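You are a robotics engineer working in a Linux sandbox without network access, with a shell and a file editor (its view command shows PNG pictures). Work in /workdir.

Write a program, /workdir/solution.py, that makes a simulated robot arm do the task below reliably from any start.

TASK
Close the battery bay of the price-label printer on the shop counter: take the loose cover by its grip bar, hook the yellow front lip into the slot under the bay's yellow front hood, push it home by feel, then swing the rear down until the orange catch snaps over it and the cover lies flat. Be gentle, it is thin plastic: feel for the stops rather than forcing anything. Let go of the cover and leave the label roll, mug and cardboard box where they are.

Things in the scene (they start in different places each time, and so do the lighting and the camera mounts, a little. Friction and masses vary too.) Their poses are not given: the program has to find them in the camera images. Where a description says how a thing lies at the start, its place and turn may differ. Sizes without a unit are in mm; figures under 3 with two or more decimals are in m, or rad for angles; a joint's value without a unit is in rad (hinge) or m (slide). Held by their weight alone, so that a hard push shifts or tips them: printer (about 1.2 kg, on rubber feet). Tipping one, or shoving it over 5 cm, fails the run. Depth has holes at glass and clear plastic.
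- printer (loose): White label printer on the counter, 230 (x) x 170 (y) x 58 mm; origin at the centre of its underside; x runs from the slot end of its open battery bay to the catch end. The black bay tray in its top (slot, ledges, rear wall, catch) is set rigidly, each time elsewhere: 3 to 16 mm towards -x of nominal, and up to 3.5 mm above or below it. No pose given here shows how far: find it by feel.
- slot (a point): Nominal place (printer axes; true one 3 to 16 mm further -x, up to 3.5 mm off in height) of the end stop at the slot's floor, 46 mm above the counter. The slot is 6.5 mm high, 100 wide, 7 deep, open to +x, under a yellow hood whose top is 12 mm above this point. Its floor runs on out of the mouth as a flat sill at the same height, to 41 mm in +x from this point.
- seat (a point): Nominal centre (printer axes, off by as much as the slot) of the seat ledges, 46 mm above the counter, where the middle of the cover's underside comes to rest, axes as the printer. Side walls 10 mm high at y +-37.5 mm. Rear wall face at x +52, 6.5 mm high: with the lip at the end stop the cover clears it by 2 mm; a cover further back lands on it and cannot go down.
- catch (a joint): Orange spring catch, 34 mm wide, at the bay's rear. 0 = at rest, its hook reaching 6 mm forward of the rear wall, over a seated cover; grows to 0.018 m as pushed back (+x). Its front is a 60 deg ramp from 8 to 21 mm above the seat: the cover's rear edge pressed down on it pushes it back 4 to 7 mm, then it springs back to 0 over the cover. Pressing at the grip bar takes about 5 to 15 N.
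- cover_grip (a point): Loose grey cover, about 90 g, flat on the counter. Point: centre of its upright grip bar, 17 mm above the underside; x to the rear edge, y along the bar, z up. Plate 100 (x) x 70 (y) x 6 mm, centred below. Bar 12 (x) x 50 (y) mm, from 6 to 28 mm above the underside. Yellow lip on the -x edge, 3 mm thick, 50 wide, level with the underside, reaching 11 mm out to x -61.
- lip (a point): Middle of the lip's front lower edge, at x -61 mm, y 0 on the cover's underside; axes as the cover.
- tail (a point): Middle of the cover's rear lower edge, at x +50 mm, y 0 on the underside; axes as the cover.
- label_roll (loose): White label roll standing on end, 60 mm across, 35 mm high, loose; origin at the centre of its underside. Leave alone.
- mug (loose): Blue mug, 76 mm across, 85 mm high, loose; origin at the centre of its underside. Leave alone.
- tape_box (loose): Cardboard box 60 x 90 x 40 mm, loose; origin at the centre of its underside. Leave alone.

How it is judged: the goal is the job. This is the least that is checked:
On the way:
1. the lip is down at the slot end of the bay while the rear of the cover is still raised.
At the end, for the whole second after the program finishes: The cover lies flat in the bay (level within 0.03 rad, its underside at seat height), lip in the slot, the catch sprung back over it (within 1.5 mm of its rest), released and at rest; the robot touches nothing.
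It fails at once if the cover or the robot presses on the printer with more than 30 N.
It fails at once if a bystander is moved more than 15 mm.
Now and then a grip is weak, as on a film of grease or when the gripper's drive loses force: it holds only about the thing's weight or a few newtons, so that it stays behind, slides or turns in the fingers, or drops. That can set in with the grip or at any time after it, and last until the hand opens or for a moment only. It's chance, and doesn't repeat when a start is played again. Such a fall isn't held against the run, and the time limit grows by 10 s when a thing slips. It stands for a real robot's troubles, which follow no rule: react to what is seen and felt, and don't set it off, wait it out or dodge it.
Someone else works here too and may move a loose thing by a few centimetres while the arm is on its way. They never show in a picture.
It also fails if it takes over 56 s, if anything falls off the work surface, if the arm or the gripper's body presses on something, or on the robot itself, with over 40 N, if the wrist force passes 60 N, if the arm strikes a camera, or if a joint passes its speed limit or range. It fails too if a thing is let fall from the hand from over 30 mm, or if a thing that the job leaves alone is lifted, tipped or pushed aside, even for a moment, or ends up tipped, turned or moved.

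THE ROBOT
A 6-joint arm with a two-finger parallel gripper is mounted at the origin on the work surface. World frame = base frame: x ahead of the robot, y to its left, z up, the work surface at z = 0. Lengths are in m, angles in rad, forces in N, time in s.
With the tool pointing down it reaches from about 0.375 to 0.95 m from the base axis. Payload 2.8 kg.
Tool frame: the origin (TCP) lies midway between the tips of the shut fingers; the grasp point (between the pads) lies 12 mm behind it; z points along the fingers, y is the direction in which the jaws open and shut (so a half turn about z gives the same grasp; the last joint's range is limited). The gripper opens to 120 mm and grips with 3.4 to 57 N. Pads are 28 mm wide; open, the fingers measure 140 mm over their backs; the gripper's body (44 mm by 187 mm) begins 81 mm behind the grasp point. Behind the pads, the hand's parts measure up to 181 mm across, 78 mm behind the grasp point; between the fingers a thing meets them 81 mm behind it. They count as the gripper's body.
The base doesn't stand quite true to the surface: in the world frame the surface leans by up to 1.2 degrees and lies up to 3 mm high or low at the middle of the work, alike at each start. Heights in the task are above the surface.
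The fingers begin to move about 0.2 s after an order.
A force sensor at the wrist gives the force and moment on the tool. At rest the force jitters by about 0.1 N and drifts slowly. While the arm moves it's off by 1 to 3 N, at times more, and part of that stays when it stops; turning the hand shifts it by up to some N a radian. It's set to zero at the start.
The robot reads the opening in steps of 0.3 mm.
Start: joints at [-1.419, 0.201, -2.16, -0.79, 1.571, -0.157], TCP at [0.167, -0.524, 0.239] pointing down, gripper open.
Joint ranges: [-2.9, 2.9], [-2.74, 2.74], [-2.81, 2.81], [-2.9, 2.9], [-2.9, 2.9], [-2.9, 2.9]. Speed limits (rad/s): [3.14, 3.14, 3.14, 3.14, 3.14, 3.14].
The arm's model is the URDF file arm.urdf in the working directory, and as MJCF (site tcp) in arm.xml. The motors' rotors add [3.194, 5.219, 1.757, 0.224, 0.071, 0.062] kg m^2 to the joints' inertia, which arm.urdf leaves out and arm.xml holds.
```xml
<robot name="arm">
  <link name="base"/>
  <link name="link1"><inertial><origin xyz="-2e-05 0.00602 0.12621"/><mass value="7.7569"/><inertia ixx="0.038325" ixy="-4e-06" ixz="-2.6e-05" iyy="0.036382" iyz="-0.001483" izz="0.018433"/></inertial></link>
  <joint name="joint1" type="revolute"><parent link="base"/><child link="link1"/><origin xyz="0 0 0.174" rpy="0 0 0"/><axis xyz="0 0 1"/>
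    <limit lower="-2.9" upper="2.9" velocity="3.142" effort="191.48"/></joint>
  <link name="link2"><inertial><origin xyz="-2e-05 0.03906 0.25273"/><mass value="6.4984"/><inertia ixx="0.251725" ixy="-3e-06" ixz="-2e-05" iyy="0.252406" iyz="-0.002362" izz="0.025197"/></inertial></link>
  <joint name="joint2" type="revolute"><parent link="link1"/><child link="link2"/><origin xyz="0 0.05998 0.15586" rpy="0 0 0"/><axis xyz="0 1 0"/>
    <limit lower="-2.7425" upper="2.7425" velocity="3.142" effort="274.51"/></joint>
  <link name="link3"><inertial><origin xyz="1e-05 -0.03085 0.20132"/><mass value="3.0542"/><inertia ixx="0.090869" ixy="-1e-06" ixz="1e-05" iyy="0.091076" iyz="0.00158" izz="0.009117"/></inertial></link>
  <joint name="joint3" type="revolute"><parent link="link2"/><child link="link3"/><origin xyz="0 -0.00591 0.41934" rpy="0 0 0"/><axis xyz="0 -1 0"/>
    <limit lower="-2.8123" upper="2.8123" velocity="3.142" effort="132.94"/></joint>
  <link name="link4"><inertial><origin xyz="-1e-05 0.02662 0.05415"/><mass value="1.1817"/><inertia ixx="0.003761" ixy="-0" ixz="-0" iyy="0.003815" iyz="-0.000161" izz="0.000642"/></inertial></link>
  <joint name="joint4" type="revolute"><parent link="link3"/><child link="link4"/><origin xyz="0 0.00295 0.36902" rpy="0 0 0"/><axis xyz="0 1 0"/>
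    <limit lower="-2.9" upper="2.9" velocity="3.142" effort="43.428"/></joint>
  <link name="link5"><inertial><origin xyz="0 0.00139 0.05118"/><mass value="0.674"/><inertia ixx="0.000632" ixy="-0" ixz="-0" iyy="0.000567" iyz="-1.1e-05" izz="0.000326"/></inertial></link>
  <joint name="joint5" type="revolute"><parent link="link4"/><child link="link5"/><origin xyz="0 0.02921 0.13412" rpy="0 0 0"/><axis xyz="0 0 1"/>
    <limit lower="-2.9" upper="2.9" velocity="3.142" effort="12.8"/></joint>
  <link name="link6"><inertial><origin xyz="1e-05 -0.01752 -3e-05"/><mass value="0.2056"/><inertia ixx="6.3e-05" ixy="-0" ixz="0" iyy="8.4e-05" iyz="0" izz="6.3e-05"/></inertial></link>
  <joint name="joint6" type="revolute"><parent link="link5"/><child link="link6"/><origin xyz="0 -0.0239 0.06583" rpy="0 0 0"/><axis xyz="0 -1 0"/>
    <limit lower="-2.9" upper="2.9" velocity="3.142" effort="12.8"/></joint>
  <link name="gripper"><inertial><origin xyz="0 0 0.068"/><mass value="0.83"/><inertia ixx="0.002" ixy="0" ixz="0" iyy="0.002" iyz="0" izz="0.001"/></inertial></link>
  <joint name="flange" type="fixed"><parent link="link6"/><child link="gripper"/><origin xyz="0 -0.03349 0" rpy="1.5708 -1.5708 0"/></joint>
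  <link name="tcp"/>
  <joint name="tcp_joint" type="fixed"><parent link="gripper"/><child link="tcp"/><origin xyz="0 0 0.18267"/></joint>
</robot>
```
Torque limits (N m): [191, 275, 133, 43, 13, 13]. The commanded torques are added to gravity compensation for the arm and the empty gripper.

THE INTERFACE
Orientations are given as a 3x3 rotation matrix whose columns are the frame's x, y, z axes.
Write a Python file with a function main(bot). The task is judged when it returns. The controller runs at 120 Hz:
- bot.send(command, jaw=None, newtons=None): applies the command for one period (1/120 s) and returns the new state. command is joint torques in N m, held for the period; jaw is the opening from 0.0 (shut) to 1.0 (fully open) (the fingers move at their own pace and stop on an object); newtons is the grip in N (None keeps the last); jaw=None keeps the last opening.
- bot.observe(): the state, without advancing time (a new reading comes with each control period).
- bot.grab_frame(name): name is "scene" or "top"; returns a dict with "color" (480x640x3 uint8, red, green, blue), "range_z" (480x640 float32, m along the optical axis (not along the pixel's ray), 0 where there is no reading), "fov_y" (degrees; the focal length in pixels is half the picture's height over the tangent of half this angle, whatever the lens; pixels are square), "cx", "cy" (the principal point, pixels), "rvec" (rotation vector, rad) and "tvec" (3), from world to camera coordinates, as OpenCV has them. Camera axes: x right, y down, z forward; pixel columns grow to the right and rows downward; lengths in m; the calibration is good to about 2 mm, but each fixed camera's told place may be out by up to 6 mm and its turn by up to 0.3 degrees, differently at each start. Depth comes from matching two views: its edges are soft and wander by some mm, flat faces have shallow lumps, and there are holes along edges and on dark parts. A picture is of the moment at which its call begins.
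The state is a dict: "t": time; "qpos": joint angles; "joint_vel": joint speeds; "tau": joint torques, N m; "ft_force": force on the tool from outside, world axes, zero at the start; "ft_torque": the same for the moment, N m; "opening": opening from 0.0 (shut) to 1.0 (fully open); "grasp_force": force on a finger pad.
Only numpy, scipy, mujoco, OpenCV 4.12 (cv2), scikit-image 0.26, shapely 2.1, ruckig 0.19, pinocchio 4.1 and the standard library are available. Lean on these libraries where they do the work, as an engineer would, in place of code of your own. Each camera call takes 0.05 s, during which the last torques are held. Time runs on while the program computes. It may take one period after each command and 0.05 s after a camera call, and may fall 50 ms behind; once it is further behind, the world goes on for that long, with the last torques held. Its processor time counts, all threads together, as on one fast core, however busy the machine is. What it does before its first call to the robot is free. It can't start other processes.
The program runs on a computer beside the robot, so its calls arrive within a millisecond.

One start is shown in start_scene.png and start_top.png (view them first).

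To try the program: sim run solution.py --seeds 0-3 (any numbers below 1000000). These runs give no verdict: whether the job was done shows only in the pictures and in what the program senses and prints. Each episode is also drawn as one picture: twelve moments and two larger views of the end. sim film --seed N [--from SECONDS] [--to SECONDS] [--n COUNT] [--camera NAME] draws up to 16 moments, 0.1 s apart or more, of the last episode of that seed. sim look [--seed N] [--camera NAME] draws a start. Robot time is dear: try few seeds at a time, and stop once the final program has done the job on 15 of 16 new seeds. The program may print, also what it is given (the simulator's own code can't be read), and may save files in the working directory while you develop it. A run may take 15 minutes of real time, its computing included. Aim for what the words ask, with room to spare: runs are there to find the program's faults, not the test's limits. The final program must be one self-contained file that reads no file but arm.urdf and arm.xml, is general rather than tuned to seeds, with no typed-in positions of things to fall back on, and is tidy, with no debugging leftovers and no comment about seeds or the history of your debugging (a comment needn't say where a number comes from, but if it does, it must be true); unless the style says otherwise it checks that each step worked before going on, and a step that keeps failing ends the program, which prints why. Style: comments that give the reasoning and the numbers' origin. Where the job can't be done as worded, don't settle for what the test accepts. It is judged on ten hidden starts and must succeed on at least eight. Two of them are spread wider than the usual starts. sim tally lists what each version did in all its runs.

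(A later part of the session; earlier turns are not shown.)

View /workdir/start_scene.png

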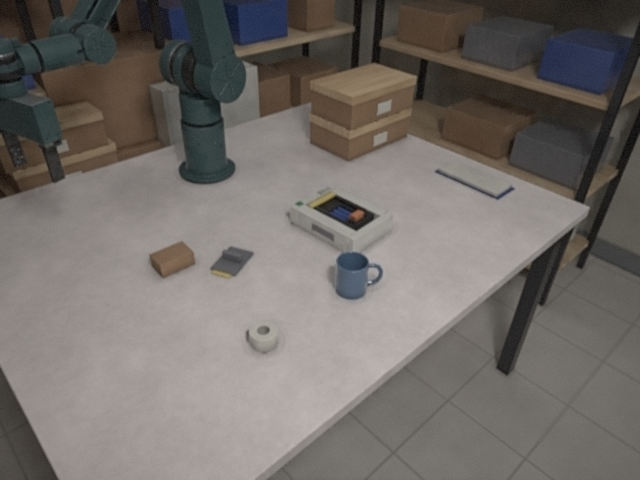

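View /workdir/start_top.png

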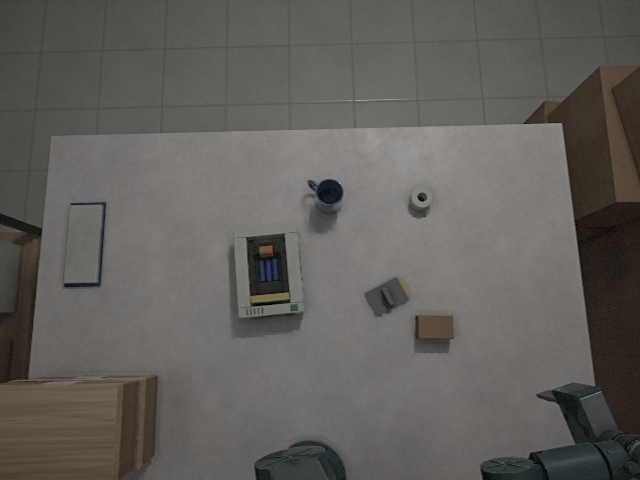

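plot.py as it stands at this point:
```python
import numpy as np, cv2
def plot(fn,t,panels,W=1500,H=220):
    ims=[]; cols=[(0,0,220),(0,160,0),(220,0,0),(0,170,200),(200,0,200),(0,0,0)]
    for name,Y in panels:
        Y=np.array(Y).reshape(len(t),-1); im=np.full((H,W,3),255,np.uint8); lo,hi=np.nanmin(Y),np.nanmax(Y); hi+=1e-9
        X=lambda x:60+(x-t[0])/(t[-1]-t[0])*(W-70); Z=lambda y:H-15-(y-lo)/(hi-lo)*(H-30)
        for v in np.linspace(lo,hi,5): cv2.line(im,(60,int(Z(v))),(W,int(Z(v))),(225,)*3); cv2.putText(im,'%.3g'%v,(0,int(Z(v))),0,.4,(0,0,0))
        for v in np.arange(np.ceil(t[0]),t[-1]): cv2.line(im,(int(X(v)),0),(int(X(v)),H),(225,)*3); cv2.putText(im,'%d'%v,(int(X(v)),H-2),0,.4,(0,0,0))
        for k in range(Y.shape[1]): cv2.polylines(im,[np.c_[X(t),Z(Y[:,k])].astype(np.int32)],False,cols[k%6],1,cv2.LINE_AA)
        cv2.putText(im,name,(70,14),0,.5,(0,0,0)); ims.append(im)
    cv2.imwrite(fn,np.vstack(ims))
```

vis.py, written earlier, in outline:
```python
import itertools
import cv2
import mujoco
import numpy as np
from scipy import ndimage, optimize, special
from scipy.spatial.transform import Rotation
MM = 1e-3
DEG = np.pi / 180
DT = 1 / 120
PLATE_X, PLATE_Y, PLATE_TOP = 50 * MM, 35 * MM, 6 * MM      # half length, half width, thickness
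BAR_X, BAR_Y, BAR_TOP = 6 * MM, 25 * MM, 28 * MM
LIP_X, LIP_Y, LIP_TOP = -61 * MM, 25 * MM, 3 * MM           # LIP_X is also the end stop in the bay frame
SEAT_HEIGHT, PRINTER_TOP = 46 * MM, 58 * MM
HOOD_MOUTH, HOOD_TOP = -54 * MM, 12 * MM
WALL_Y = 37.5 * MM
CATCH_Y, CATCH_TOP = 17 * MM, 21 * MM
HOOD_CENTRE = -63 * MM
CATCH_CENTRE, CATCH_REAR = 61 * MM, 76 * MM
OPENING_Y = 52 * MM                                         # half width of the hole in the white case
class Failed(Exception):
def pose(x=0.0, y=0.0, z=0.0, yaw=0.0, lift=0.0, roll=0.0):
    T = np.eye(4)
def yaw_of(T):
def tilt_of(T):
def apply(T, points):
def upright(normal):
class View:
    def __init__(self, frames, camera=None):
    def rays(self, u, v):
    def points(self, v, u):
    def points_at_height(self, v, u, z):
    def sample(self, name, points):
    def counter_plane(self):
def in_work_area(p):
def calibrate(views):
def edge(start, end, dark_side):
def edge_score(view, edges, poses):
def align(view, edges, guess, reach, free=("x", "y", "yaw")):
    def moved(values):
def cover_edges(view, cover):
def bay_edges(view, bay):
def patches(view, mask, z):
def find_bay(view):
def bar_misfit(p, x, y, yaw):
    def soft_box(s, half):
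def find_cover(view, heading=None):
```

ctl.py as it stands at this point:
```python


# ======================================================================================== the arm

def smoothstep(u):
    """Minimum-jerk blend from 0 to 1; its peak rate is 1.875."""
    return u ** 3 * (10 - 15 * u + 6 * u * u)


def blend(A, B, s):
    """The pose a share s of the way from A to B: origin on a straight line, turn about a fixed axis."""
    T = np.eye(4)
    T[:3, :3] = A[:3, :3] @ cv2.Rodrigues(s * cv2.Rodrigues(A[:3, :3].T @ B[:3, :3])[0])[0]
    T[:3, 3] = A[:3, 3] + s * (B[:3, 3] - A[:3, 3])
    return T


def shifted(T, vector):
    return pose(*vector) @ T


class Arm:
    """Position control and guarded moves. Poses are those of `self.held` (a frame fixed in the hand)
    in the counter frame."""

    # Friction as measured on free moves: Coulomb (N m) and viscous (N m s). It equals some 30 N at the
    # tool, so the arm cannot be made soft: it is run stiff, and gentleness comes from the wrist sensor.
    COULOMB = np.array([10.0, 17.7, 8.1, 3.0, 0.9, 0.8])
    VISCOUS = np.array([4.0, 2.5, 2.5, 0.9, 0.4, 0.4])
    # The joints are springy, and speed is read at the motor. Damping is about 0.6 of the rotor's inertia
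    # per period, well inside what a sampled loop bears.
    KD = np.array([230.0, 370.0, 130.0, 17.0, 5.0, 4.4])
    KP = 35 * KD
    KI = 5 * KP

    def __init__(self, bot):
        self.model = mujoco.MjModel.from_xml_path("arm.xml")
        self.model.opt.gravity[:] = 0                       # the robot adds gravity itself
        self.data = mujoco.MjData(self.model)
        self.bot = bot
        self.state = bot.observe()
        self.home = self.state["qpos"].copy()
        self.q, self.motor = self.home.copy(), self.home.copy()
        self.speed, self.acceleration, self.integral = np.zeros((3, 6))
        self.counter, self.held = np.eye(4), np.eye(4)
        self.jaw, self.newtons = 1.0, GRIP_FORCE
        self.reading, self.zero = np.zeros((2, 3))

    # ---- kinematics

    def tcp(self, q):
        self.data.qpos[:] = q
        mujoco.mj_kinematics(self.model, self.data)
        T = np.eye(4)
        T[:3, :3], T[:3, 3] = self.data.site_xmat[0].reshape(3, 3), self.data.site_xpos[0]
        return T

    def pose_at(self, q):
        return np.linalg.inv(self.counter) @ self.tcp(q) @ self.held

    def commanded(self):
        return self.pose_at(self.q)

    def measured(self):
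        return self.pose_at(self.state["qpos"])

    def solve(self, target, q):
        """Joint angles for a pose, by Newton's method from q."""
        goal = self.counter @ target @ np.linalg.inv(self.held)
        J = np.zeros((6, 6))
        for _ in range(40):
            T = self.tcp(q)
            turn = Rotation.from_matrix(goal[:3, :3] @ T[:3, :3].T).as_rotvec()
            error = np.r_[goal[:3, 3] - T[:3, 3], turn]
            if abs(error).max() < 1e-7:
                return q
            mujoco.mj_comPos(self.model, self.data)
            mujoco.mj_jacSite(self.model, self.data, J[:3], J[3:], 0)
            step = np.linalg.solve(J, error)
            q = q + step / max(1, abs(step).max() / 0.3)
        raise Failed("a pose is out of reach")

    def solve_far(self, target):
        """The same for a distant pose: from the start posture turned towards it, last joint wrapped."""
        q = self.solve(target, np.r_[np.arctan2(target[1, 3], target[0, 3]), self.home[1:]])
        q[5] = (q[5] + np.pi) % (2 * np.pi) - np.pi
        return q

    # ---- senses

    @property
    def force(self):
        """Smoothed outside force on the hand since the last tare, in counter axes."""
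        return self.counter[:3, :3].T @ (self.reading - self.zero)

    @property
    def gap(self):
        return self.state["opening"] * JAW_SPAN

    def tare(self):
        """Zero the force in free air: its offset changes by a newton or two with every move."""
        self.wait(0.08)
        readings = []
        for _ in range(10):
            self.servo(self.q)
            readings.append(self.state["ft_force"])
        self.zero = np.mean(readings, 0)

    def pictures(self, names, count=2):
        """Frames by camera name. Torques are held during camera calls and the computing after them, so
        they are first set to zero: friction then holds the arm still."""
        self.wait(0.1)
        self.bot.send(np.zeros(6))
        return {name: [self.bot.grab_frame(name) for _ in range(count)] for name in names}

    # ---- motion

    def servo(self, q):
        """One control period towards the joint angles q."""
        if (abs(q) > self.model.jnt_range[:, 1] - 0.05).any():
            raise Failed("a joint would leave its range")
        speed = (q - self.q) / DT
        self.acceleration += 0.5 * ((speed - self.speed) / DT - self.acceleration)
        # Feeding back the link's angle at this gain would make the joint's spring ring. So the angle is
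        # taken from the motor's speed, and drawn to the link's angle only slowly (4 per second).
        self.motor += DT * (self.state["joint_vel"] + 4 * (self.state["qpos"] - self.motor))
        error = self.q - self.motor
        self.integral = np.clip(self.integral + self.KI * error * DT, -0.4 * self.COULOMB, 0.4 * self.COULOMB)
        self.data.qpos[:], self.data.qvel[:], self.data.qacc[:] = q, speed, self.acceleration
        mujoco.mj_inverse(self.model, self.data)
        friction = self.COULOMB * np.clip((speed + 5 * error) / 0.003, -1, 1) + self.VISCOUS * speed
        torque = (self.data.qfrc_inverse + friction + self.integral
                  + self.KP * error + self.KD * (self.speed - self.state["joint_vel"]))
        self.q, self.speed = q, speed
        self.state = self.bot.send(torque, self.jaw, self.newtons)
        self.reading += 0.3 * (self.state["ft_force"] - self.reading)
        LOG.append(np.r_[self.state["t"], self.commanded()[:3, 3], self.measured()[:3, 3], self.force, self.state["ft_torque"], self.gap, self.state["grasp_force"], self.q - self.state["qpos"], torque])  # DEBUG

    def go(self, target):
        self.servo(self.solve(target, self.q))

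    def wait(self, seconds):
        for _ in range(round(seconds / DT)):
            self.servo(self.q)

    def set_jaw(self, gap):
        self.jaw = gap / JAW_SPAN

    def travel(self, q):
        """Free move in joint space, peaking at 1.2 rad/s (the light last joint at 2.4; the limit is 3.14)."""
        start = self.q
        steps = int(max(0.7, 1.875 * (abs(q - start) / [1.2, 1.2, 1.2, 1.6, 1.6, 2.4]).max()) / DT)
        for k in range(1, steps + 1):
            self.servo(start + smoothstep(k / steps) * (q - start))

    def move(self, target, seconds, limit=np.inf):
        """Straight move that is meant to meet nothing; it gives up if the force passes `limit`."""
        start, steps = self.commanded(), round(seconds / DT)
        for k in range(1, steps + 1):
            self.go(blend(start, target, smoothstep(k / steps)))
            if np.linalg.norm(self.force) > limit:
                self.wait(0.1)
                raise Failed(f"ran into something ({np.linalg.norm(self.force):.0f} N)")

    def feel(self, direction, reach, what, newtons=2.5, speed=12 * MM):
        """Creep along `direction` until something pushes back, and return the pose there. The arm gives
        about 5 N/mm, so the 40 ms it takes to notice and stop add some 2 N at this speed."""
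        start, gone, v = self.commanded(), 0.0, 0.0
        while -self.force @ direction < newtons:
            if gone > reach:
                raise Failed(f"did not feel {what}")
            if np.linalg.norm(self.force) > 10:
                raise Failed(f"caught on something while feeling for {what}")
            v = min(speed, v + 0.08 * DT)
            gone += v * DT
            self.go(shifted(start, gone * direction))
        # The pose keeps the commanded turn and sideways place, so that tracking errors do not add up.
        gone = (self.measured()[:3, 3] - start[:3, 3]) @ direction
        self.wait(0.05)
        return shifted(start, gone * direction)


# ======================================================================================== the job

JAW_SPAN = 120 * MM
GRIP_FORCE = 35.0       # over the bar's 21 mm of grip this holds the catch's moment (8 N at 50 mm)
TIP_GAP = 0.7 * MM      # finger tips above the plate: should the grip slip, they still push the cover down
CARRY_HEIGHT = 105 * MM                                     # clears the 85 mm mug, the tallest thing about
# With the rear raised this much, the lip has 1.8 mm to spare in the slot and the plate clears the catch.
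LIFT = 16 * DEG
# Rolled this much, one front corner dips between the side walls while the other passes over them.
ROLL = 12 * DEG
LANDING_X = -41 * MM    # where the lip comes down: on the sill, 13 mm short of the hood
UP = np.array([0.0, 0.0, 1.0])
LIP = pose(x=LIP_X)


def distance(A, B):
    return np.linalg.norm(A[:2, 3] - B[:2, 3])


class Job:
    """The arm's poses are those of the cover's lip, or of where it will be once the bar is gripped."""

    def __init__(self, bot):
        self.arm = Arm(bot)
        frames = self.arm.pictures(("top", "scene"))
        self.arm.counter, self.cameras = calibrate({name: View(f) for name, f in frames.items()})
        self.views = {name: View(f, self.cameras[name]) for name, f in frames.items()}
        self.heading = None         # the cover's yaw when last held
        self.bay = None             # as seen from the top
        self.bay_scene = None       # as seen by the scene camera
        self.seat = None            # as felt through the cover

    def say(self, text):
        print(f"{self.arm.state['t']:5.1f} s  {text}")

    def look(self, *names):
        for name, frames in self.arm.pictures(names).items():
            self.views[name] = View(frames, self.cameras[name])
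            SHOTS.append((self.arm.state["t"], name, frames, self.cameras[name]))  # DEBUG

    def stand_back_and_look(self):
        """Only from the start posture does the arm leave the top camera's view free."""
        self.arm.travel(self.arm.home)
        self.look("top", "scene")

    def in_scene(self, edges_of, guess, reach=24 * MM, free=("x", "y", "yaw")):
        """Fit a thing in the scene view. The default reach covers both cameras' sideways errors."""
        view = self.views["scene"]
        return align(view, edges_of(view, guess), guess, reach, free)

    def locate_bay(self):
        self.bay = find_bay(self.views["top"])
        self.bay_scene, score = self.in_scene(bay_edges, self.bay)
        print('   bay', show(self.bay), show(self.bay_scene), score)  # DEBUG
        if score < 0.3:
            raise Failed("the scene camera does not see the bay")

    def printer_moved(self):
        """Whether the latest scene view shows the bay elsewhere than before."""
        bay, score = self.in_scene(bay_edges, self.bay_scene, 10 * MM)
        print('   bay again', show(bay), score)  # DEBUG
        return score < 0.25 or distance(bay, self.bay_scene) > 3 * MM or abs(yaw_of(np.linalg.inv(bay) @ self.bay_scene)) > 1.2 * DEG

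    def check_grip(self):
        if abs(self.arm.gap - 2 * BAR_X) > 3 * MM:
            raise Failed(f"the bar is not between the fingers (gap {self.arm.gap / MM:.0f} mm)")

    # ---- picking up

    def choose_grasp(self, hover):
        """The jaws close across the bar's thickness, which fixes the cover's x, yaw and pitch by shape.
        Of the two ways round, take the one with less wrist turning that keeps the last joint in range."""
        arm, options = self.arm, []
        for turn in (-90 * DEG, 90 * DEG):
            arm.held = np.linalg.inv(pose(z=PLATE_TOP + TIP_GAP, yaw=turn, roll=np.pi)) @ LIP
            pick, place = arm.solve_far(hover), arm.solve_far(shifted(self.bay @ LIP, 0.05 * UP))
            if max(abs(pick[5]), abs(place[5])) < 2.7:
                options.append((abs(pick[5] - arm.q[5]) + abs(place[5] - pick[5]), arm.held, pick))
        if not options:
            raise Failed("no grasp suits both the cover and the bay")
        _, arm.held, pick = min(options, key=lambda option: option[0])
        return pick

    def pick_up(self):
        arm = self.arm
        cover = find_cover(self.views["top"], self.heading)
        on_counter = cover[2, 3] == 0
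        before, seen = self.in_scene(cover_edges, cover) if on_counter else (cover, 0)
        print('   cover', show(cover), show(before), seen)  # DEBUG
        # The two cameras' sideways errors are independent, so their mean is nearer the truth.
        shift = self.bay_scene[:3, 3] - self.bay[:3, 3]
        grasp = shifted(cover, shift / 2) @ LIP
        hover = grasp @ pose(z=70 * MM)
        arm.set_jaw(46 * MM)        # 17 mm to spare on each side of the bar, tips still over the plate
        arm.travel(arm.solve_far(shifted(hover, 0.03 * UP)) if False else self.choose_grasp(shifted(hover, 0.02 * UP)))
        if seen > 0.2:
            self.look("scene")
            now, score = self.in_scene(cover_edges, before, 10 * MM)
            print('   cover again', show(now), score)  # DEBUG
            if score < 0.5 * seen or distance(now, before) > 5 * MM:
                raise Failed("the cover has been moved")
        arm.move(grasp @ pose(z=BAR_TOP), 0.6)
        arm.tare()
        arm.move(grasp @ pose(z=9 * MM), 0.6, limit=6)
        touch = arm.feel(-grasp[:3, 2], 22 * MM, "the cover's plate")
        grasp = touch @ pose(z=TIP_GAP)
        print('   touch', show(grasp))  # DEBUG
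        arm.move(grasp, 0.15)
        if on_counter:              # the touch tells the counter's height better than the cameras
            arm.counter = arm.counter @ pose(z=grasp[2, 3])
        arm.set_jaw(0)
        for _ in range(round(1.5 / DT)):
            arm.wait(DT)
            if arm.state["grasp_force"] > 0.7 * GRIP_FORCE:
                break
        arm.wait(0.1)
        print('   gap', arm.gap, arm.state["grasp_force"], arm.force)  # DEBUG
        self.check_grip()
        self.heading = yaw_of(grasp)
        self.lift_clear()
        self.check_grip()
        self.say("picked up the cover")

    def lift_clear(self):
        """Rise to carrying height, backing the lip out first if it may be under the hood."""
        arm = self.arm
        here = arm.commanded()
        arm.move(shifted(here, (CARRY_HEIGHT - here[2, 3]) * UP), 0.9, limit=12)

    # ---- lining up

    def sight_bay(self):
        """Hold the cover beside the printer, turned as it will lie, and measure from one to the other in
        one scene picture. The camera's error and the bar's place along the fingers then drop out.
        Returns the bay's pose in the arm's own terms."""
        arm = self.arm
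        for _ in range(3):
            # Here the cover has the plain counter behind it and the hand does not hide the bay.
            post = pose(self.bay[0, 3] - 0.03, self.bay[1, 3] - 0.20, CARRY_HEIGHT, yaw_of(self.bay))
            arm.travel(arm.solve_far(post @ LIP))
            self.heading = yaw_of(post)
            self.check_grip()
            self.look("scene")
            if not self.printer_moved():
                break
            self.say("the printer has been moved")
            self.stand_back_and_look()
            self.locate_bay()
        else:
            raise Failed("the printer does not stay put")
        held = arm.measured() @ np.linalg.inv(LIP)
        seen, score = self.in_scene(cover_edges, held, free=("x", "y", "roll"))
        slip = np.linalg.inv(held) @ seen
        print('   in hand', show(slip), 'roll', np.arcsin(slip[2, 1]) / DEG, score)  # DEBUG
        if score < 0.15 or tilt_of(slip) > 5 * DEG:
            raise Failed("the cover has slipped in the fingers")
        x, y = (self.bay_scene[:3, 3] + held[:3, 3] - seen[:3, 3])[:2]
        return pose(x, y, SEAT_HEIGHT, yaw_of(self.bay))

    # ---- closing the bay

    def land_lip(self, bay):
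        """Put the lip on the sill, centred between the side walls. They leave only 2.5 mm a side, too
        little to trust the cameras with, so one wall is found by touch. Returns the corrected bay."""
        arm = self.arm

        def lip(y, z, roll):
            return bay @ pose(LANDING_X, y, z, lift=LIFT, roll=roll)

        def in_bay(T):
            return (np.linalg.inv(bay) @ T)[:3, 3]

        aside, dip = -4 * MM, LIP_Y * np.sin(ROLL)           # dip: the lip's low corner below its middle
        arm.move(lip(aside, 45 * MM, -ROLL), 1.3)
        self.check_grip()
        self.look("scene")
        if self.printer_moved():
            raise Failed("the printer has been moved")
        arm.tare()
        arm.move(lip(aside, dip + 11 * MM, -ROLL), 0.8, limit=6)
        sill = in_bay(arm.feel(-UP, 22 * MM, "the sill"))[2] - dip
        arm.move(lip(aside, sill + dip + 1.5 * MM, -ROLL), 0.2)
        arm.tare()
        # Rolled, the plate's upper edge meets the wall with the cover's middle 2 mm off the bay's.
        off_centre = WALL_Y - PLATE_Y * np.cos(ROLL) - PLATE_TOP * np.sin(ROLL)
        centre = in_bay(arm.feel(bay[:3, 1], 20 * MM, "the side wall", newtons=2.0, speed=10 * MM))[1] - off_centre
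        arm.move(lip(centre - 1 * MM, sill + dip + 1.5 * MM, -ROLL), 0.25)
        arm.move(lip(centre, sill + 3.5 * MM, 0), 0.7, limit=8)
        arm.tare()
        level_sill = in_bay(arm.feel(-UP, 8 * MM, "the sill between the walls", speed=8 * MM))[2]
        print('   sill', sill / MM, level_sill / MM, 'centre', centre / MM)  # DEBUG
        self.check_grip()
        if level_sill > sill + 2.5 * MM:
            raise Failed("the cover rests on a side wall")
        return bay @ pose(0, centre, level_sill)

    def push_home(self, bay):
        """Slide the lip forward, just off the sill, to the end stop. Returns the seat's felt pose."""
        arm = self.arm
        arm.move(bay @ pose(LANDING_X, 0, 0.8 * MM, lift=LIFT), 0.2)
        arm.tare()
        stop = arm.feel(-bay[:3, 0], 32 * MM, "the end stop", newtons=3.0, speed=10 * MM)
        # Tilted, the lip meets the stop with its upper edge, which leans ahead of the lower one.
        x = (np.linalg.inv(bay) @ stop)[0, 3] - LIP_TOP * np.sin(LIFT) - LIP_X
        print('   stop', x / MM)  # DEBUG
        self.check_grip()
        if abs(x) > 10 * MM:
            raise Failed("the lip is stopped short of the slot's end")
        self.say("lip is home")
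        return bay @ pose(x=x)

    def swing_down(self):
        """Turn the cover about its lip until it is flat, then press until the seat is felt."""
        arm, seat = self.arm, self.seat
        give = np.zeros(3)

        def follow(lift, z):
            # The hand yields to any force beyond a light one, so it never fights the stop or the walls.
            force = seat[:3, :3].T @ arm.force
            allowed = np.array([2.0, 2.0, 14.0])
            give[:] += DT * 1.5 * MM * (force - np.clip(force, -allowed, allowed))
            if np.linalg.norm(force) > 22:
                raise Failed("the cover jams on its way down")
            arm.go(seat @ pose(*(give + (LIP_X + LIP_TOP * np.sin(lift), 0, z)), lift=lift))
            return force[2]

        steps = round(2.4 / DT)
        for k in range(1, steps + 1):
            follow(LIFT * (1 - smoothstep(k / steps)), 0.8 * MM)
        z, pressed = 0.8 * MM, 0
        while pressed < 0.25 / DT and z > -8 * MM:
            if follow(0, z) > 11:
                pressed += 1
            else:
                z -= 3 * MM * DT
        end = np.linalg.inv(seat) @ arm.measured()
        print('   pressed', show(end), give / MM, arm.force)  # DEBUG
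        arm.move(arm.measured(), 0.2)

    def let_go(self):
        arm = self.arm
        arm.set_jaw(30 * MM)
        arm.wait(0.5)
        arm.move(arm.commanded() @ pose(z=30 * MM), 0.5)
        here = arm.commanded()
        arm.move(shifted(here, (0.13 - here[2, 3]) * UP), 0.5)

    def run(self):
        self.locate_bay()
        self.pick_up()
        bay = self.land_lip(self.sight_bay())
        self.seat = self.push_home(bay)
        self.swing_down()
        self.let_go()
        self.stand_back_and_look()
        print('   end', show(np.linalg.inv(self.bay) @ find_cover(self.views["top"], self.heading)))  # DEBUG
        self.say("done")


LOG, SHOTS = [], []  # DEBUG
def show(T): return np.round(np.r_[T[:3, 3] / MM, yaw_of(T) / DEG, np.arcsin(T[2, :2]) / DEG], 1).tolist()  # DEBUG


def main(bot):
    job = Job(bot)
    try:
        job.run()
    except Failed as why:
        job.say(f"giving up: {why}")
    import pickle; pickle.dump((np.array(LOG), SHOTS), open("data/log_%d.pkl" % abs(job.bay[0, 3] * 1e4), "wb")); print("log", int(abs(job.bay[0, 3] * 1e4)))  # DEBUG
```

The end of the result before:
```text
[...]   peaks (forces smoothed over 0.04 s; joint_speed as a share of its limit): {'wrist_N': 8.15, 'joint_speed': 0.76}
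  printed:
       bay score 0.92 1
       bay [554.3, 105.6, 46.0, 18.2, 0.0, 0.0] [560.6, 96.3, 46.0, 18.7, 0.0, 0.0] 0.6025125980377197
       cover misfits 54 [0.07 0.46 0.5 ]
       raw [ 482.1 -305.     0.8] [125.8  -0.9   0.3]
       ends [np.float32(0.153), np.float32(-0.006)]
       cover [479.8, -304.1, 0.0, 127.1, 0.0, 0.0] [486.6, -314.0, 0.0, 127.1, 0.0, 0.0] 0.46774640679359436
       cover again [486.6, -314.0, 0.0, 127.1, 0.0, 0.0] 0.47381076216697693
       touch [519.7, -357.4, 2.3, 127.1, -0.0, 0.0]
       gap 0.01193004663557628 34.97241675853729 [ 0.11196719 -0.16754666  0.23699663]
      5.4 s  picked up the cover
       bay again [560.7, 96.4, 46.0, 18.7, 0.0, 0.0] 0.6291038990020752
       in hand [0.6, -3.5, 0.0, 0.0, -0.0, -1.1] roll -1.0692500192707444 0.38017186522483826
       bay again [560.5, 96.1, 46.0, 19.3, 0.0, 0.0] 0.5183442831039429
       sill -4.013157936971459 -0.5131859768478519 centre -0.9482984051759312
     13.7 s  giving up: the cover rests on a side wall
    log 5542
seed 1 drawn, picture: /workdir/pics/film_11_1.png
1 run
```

```bash
cd /workdir; cat > a3.py <<'E'
import sys,pickle; from plot import *
L,S=pickle.load(open(f'data/log_{sys.argv[1]}.pkl','rb')); t0,t1=map(float,sys.argv[2:4]); L=L[(L[:,0]>t0)&(L[:,0]<t1)]; t=L[:,0]
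plot('pics/pl.png',t,[('lip xyz rel mm',(L[:,4:7]-L[-1,4:7]).clip(-.03,.03)*1e3),('meas-cmd',((L[:,4:7]-L[:,1:4])*1e3).clip(-3,3)),('F',L[:,7:10]),('T',L[:,10:13]),('gap mm,grip',np.c_[L[:,13]*1e3,L[:,14]].clip(0,45)),('qerr',(L[:,15:21]*1e3).clip(-5,5)),('tau',L[:,21:27].clip(-40,40))])
E
python a3.py 5542 0 14
```

View /workdir/pics/pl.png

View /workdir/pics/film_11_1.png

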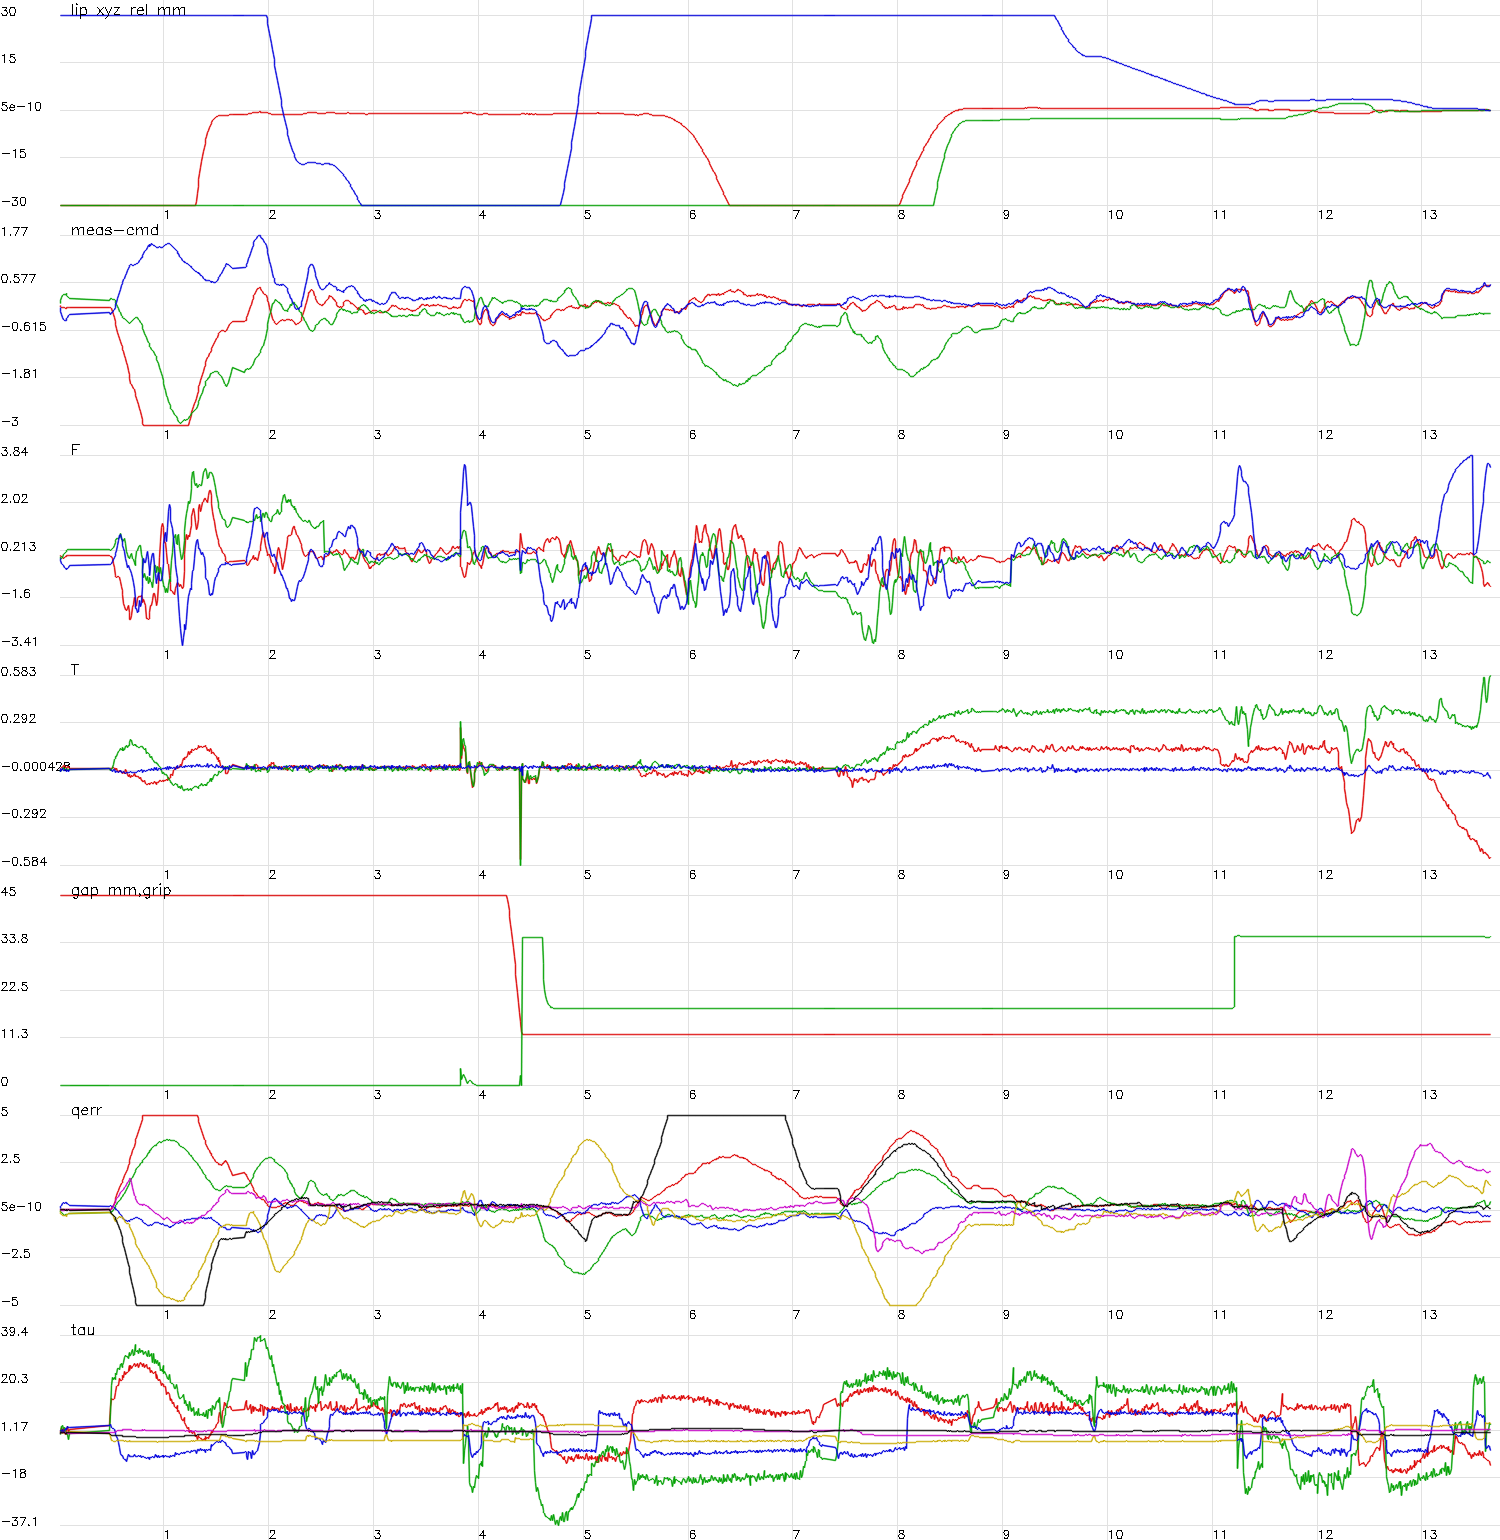

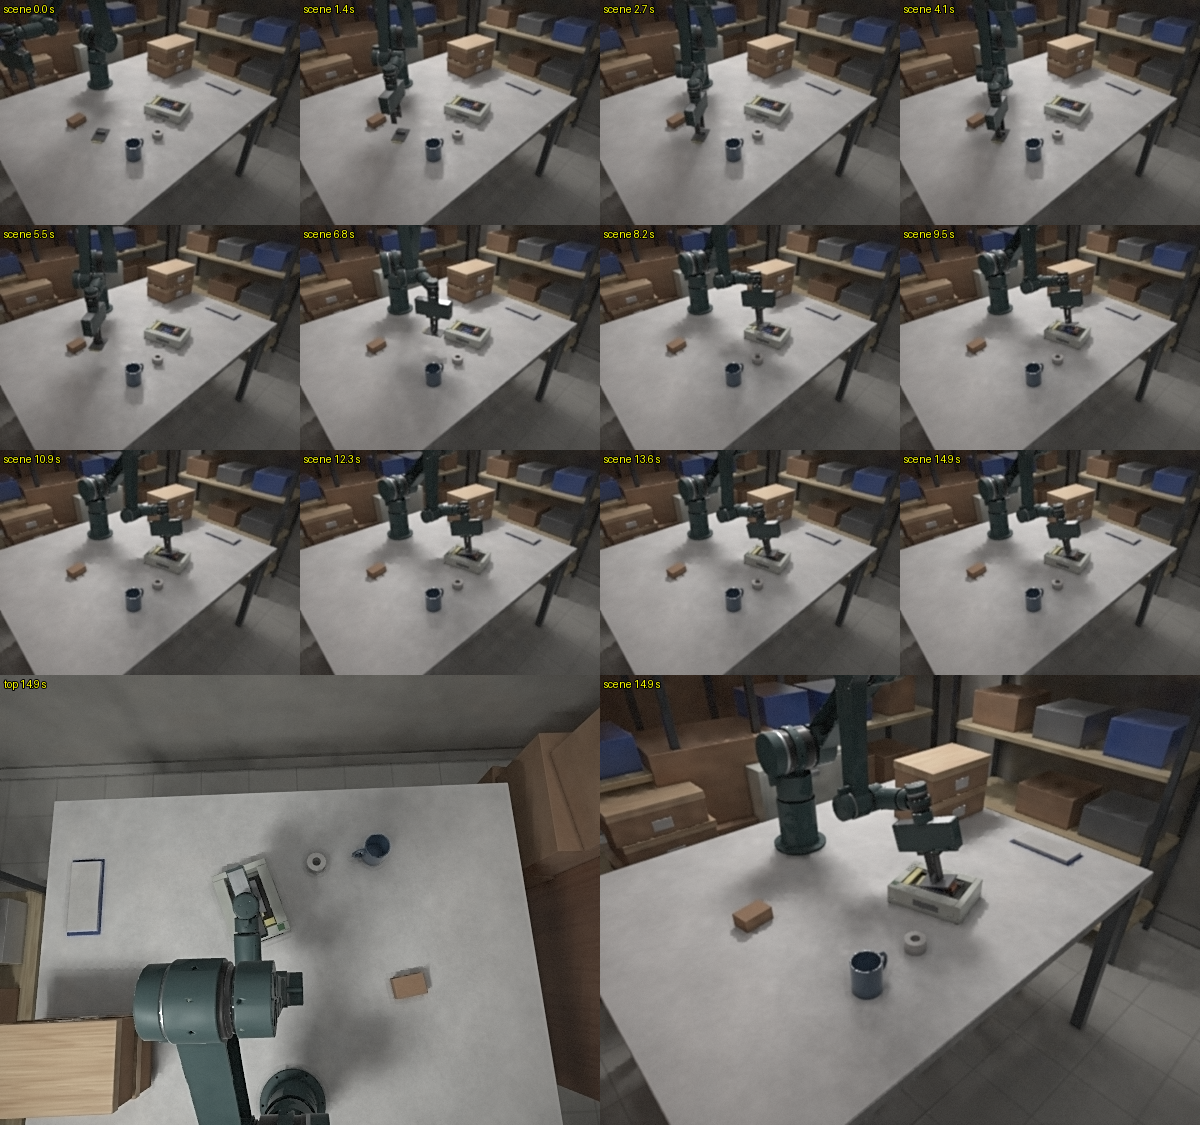

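```bash
cd /workdir; python - <<'E'
s=open('ctl.py').read()
s=s.replace('''        self.motor += DT * (self.state["joint_vel"] + 4 * (self.state["qpos"] - self.motor))
''','''        self.motor += DT * self.state["joint_vel"]
        self.motor += DT * 4 * (self.state["qpos"] - self.motor)
''')
s=s.replace("arm.solve_far(shifted(hover, 0.03 * UP)) if False else ","")
open('ctl.py','w').write(s)
E
cat vis.py ctl.py > dev.py; sim run dev.py --seeds 1 | tee o.txt; python a3.py $(grep -oP 'log \K\d+' o.txt) 3 24
```

View /workdir/pics/pl.png

```text
seed 1: ran (25.32 s, 0.25 s of it while the program computed)
  peaks (forces smoothed over 0.04 s; joint_speed as a share of its limit): {'wrist_N': 12.2, 'joint_speed': 0.77}
  printed:
       bay score 0.92 1
       bay [554.3, 105.6, 46.0, 18.2, 0.0, 0.0] [560.6, 96.3, 46.0, 18.7, 0.0, 0.0] 0.6025125980377197
       cover misfits 54 [0.07 0.46 0.5 ]
       raw [ 482.1 -305.     0.8] [125.8  -0.9   0.3]
       ends [np.float32(0.153), np.float32(-0.006)]
       cover [479.8, -304.1, 0.0, 127.1, 0.0, 0.0] [486.6, -314.0, 0.0, 127.1, 0.0, 0.0] 0.46774640679359436
       cover again [486.6, -314.0, 0.0, 127.1, 0.0, 0.0] 0.4725262224674225
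       touch [519.7, -357.4, 2.3, 127.1, -0.0, 0.0]
       gap 0.01193004663557628 34.97952461242676 [ 0.14054202 -0.19451669  0.4854486 ]
      5.4 s  picked up the cover
       bay again [560.7, 96.4, 46.0, 18.7, 0.0, 0.0] 0.6295667290687561
       in hand [0.6, -3.5, -0.0, 0.0, -0.0, -0.9] roll -0.9315893772152652 0.387707382440567
       bay again [560.5, 96.2, 46.0, 19.2, 0.0, 0.0] 0.5262086987495422
       sill -2.799686668479265 -1.929609972859868 centre 0.16274552750620078
       stop -1.0667611692582388
     16.6 s  lip is home
       pressed [-60.0, -0.6, 0.1, 0.0, 0.2, -0.1] [-0.0227929  0.         0.       ] [-2.03772316  0.07970194 12.8903808 ]
       cover misfits 50 [0.12 0.45 0.49]
       raw [555.5 105.3  46.6] [12.8  1.5  0.5]
       ends [np.float32(0.281), np.float32(0.086)]
       end [1.1, -0.6, 0.6, -5.4, 1.5, 0.5]
     23.7 s  done
    log 5542
seed 1 drawn, picture: /workdir/pics/film_12_1.png
1 run
```

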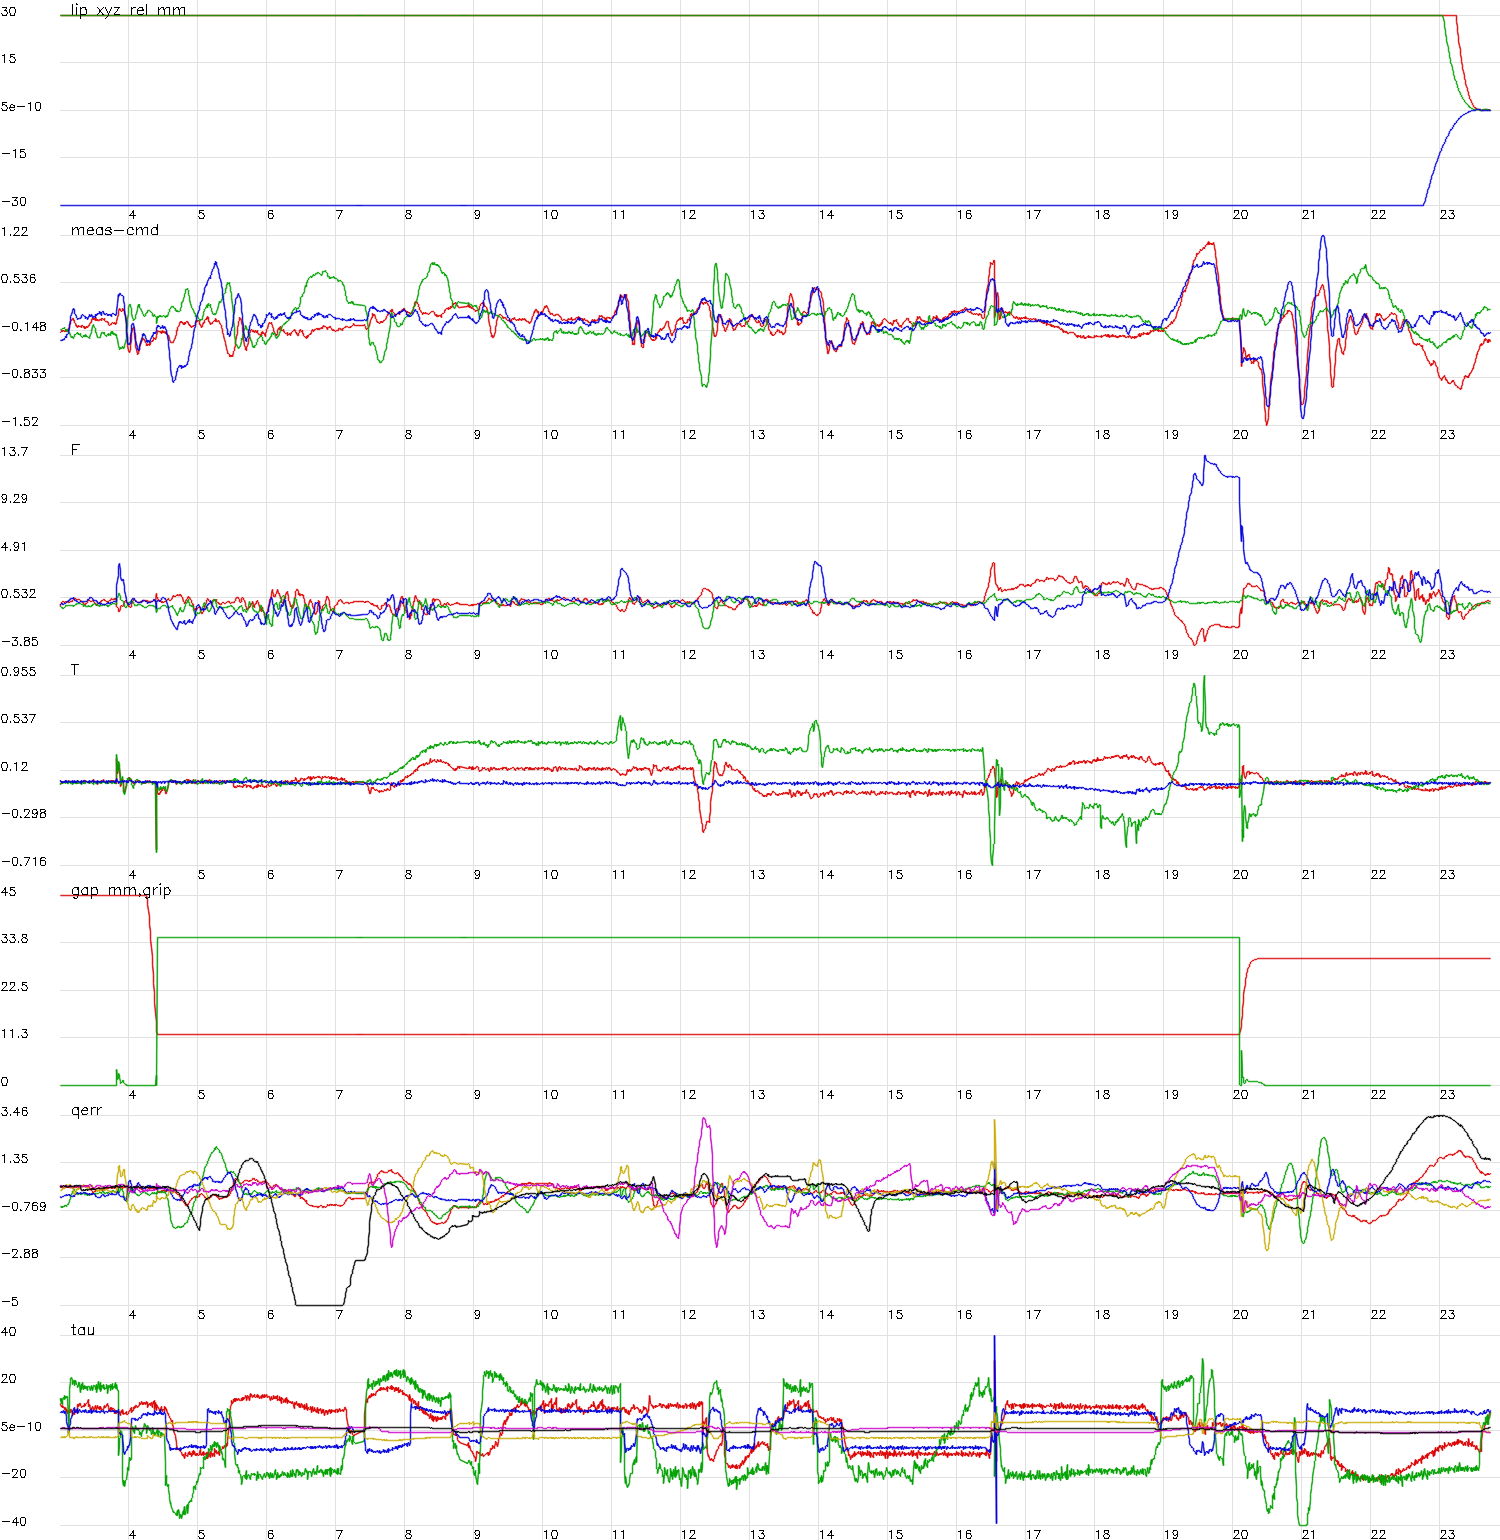

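```bash
cd /workdir; cat > a4.py <<'E'
import sys,pickle; from vis import *
out=[]
for a in sys.argv[1:]:
    L,S=pickle.load(open(f'data/log_{a}.pkl','rb'))
    top=[s for s in S if s[1]=='top'][-1]; sc=[s for s in S if s[1]=='scene'][-1]
    V=View(top[2],top[3]); B=find_bay(V); ims=[]
    for W in (V,View(sc[2],sc[3])):
        c=apply(W.inverse,B[:3,3]); uv=c[:2]/c[2]*W.focal+W.centre
        im=cv2.resize(cv2.getRectSubPix(W.colour,(90,90),tuple(uv)),None,fx=5,fy=5,interpolation=cv2.INTER_LANCZOS4)
        ims.append(np.clip((im.clip(0)/np.percentile(im,98))**.7*255,0,255).astype(np.uint8)[...,::-1])
    out.append(np.vstack(ims))
cv2.imwrite('pics/end.png',np.hstack(out))
E
python a4.py 5542; python a3.py 5542 15.9 20.5;  sim film --seed 1 --from 16.5 --to 20 --n 6
```

View /workdir/pics/end.png

View /workdir/pics/pl.png

```text
   bay score 0.86 1
picture: /workdir/pics/part_0_1.png
```

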